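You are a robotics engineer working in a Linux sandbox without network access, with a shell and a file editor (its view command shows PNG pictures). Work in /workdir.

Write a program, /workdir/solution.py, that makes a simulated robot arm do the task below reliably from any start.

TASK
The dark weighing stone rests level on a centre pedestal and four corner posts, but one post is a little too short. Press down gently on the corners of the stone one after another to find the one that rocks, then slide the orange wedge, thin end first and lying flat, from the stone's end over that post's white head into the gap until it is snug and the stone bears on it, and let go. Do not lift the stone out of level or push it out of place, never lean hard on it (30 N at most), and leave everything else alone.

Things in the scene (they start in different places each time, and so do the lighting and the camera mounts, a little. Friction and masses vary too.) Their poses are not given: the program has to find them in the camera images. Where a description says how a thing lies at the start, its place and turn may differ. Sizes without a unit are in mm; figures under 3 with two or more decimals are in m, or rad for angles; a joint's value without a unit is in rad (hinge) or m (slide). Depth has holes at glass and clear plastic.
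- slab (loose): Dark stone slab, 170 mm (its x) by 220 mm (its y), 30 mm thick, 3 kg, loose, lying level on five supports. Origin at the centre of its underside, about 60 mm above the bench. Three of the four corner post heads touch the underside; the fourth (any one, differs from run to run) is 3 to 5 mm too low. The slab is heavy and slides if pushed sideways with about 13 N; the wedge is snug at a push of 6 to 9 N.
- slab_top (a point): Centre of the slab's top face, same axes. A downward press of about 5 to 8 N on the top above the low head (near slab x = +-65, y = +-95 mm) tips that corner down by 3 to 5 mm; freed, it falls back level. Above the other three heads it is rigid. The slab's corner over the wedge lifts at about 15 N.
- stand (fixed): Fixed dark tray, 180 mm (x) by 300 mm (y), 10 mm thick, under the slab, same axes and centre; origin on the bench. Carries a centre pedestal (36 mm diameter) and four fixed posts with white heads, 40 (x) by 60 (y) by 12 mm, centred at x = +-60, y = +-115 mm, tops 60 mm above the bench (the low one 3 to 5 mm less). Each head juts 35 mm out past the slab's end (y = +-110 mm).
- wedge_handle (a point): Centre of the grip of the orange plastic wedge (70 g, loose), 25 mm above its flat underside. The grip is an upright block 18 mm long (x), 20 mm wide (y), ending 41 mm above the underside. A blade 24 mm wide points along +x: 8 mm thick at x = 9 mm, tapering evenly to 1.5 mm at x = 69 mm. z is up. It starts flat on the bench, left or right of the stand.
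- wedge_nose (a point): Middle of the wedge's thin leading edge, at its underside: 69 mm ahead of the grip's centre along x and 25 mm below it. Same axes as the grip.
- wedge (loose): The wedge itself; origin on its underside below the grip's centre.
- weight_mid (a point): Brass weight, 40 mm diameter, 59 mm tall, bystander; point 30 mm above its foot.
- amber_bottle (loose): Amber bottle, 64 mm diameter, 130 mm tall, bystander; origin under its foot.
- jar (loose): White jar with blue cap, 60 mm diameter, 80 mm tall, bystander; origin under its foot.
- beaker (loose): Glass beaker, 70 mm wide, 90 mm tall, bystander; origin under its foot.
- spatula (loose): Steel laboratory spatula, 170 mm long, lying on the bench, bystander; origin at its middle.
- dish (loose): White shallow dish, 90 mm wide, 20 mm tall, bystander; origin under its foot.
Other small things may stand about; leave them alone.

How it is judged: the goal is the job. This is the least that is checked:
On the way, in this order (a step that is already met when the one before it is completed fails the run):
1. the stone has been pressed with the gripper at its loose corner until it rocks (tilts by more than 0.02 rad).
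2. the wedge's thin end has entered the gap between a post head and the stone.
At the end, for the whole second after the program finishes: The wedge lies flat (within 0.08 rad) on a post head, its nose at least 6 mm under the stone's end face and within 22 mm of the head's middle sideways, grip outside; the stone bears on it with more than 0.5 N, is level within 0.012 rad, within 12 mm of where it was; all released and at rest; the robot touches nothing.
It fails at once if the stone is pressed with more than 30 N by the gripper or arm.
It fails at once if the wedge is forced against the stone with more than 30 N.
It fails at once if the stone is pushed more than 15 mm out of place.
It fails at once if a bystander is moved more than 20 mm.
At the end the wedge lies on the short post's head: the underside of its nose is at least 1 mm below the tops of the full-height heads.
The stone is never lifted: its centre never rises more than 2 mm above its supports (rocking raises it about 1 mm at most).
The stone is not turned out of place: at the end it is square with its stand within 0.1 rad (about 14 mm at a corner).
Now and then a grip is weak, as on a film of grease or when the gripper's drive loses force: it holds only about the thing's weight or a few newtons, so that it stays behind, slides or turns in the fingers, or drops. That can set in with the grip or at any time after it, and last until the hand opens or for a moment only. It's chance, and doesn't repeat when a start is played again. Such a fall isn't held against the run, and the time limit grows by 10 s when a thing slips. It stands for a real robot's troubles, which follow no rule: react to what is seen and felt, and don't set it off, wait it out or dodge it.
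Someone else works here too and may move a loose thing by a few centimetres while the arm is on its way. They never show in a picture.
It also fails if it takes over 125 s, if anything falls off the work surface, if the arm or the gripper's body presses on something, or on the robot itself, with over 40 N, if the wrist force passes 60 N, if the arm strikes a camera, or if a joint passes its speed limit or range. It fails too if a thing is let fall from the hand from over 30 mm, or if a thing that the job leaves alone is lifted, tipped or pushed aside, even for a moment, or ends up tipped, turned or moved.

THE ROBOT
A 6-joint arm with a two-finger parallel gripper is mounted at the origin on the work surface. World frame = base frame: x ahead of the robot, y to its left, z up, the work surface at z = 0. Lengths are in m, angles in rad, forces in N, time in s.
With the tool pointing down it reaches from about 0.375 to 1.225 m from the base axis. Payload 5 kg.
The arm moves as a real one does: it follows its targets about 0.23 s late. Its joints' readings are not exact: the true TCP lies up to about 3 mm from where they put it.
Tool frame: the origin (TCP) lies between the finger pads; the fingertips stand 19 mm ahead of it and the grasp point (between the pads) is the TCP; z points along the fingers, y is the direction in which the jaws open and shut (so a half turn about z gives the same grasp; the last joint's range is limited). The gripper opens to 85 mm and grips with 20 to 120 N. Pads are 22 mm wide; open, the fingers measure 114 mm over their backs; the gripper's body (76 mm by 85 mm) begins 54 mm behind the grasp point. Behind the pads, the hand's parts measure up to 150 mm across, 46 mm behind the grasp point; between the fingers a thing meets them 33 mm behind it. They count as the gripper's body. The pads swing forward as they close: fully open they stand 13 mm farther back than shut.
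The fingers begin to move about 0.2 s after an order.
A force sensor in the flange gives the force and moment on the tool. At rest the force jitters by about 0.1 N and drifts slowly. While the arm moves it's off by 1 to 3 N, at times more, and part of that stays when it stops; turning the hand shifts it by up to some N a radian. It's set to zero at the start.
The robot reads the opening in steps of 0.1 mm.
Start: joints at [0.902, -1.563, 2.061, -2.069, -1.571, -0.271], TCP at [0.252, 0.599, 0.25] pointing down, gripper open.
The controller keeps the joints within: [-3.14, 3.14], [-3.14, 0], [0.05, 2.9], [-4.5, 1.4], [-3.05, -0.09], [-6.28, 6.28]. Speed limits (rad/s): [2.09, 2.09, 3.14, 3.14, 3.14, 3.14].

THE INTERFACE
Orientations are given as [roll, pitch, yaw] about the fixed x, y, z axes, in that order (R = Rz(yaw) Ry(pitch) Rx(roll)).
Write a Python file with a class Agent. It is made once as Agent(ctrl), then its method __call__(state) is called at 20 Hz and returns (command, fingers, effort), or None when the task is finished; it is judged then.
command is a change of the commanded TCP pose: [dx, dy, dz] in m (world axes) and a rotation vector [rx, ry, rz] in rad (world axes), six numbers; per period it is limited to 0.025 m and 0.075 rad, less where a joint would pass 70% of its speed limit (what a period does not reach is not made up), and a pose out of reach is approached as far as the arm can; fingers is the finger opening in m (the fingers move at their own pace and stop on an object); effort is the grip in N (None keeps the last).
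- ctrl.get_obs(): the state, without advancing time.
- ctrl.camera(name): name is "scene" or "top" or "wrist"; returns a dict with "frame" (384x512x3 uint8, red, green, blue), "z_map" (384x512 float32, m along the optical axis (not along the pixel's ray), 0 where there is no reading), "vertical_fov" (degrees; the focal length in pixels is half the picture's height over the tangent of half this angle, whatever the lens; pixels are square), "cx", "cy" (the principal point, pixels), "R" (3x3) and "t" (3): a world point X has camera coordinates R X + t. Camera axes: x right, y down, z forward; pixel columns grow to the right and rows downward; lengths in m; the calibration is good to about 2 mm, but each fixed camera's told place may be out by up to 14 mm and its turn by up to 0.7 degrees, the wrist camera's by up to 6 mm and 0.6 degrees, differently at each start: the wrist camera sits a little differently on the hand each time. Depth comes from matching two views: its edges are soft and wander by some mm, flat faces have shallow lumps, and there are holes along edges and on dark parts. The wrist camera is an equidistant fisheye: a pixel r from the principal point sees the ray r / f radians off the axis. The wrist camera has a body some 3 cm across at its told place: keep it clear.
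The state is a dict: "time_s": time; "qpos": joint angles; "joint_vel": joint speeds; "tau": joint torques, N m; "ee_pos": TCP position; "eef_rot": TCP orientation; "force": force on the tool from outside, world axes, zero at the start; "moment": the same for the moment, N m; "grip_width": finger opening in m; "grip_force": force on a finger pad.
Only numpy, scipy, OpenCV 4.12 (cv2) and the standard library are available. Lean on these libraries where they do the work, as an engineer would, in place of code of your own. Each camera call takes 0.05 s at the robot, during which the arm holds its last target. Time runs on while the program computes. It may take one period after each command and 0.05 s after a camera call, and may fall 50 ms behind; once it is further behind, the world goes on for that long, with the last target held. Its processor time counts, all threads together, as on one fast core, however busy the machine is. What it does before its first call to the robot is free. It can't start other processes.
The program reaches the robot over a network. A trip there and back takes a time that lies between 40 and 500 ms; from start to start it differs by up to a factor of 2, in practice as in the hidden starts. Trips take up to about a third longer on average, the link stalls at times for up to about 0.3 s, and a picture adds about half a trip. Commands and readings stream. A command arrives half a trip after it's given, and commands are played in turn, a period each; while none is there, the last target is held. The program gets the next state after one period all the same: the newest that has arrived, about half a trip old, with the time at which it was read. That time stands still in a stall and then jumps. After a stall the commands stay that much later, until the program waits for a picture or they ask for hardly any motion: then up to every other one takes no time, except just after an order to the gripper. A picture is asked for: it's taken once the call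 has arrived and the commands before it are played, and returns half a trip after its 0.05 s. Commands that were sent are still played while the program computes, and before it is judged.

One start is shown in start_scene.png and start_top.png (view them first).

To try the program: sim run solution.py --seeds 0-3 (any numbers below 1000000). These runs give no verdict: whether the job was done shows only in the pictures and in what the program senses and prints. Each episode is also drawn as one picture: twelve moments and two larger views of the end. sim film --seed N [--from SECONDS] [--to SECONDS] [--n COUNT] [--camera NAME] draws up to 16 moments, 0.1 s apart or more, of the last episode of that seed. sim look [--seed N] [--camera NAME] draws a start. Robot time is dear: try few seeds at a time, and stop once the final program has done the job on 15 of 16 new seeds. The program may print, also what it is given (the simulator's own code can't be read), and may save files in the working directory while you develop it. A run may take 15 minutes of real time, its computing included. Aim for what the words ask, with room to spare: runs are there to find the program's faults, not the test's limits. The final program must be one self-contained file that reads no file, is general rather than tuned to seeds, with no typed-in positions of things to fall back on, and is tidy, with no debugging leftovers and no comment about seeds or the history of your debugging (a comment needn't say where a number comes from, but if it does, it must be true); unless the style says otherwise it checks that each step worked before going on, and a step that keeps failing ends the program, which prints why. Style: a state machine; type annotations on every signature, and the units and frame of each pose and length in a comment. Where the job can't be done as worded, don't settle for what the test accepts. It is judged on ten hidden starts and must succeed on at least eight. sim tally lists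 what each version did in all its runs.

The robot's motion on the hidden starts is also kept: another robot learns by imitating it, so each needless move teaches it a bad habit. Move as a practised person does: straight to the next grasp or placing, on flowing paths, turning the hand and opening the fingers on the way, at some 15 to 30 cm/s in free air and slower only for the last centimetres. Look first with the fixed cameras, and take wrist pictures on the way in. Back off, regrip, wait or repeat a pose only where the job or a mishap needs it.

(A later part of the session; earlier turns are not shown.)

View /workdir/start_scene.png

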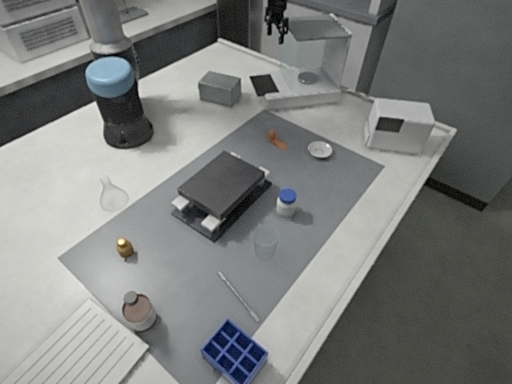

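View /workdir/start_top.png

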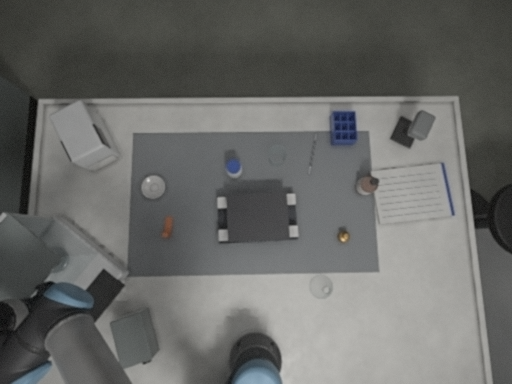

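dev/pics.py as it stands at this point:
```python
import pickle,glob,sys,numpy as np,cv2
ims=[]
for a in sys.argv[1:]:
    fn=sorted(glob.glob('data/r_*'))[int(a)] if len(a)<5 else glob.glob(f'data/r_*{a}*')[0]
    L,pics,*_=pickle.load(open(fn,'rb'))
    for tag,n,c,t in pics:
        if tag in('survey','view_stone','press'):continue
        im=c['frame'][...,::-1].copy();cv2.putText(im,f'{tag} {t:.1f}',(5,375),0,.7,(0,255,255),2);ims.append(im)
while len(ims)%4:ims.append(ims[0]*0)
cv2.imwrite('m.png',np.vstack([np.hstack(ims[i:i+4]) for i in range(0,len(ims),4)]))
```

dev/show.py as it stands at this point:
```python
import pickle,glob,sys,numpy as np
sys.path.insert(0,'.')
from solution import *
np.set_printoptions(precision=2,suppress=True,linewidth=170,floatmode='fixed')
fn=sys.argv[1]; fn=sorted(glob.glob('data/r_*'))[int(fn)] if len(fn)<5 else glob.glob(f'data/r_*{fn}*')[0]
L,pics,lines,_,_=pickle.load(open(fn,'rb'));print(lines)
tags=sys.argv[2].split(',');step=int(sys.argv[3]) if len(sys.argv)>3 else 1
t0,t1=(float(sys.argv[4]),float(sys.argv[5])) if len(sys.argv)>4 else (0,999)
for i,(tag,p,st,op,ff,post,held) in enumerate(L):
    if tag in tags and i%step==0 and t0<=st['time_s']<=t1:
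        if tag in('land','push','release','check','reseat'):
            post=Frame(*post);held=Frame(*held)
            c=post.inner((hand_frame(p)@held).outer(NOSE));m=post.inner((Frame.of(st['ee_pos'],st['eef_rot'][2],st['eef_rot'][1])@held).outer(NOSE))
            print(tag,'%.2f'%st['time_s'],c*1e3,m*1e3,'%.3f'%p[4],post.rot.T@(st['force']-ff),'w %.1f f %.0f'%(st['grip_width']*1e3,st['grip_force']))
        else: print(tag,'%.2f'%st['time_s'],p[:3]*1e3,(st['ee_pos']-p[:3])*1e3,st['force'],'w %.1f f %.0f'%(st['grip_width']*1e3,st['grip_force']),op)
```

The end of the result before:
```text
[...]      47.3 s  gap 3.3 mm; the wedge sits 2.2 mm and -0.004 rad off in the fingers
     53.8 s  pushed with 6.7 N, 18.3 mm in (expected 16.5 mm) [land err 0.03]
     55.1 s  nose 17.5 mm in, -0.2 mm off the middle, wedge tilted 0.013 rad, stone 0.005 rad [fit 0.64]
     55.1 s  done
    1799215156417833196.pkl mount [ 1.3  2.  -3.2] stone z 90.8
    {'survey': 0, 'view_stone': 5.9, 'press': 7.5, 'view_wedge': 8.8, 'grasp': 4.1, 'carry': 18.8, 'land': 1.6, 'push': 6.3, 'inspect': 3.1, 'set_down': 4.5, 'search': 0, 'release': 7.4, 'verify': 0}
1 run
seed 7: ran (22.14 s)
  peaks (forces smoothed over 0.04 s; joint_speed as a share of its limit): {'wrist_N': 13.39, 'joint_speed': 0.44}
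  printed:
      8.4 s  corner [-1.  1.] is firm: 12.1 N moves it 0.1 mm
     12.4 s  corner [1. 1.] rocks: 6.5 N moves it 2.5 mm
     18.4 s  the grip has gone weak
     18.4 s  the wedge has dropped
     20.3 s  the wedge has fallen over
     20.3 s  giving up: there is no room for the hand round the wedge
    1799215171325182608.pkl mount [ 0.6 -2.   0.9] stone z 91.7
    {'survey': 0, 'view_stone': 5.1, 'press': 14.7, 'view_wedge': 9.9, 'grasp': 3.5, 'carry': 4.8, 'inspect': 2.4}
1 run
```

```bash
cd /workdir; python3 dev/pics.py -4 -3 -1; cp m.png m2.png; python3 dev/pics.py -2; python3 dev/show.py -4 grasp,set_down 6 18 30; ls pics | tail -5
```

View /workdir/m2.png

View /workdir/m.png

```text
['corner [-1. -1.] rocks: 6.2 N moves it 2.6 mm', 'the grip has gone weak', 'the wedge has dropped', 'the wedge has fallen over', 'giving up: the arm does not reach its target']
grasp 19.02 [431.86 303.38 125.50] [ 0.01 -0.54 -2.54] [-0.72 -0.97 -0.04] w 40.1 f 0 0.04
grasp 19.32 [430.95 302.45 130.00] [ 0.92  0.90 -7.87] [-0.22 -1.23 -0.06] w 40.1 f 0 0.04
grasp 19.61 [423.74 295.04 130.00] [ 8.18  8.29 -2.97] [-1.00 -0.97 -0.38] w 40.1 f 0 0.04
grasp 19.89 [415.46 286.53 130.00] [15.13 15.31 -0.38] [ 0.12 -0.49 -0.31] w 40.1 f 0 0.04
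grasp 20.21 [411.30 282.26 130.00] [13.08 11.65 -2.31] [ 0.24 -1.38  0.43] w 40.1 f 0 0.04
grasp 20.52 [410.78 281.72 122.31] [6.45 4.21 4.89] [-0.20 -2.76 -0.58] w 40.1 f 0 0.04
grasp 20.81 [410.78 281.72  87.04] [ 1.45  0.62 41.71] [-0.98 -1.54 -0.33] w 40.1 f 0 0.04
grasp 21.12 [410.78 281.72  51.53] [ 0.52  0.02 64.04] [-1.36 -1.51 -0.10] w 40.1 f 0 0.04
grasp 21.42 [410.78 281.72  24.22] [ 0.75 -0.08 58.64] [-1.73 -2.08  0.21] w 40.1 f 0 0.04
grasp 21.71 [410.78 281.72  23.41] [ 0.80 -0.10 25.47] [-1.32 -1.95 -0.18] w 40.1 f 0 0.0
grasp 22.00 [410.78 281.72  25.21] [ 0.27 -0.06  1.31] [-1.28 -1.70  0.37] w 40.1 f 0 0.0
set_down 22.31 [410.78 281.72  28.70] [ 0.00 -0.01 -4.55] [-1.19 -1.46 -0.66] w 17.3 f 26 0.0
set_down 22.62 [410.78 281.72  79.90] [ -0.01  -0.01 -54.80] [-1.04 -1.68 -1.07] w 17.3 f 26 0.0
set_down 22.92 [419.56 264.25 142.28] [  -8.49   17.37 -106.58] [-2.22 -0.74 -3.47] w 16.6 f 55 0.0
set_down 23.22 [442.11 219.37 155.63] [-28.60  61.00 -68.75] [-2.93 -1.86 -1.68] w 16.6 f 55 0.0
set_down 23.52 [460.37 183.03 155.63] [-33.39  73.34 -22.13] [-1.28 -1.69  0.52] w 16.6 f 55 0.0
set_down 23.81 [477.30 149.35 155.63] [-30.47  67.44 -10.05] [-1.97  0.04 -1.22] w 16.6 f 55 0.0
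set_down 24.11 [495.57 112.99 155.63] [-32.87  67.54  -8.00] [-2.74 -0.92 -1.59] w 16.6 f 55 0.0
set_down 24.42 [514.04  76.25 155.63] [-35.15  68.92  -7.16] [-0.65 -0.93 -1.38] w 16.6 f 55 0.0
set_down 24.72 [525.92  52.60 155.63] [-29.07  55.80  -6.33] [-0.36  0.83 -2.52] w 16.6 f 55 0.0
set_down 25.02 [526.81  50.83 155.63] [-11.77  22.98  -5.52] [-0.74 -0.37 -1.62] w 16.6 f 55 0.0
set_down 25.32 [526.81  50.83 155.63] [-1.61  3.53 -5.24] [-0.77 -1.07 -1.27] w 16.6 f 55 0.0
set_down 25.62 [526.81  50.83 155.63] [-0.01  0.34 -5.16] [-0.63 -1.16 -1.41] w 16.6 f 55 0.0
set_down 25.91 [526.81  50.83 155.63] [ 0.11  0.09 -5.14] [-0.41 -0.84 -1.42] w 16.6 f 55 0.0
set_down 26.22 [526.81  50.83 155.63] [ 0.12  0.06 -5.14] [-0.69 -0.90 -1.40] w 16.6 f 55 0.0
set_down 26.49 [526.81  50.83 155.63] [ 0.13  0.06 -5.14] [-0.86 -1.06 -1.61] w 16.6 f 55 0.0
set_down 26.79 [526.81  50.83 155.63] [ 0.12  0.06 -5.14] [-0.72 -1.01 -1.63] w 16.6 f 55 0.0
look_5.png
look_6.png
look_7.png
look_8.png
look_9.png
```

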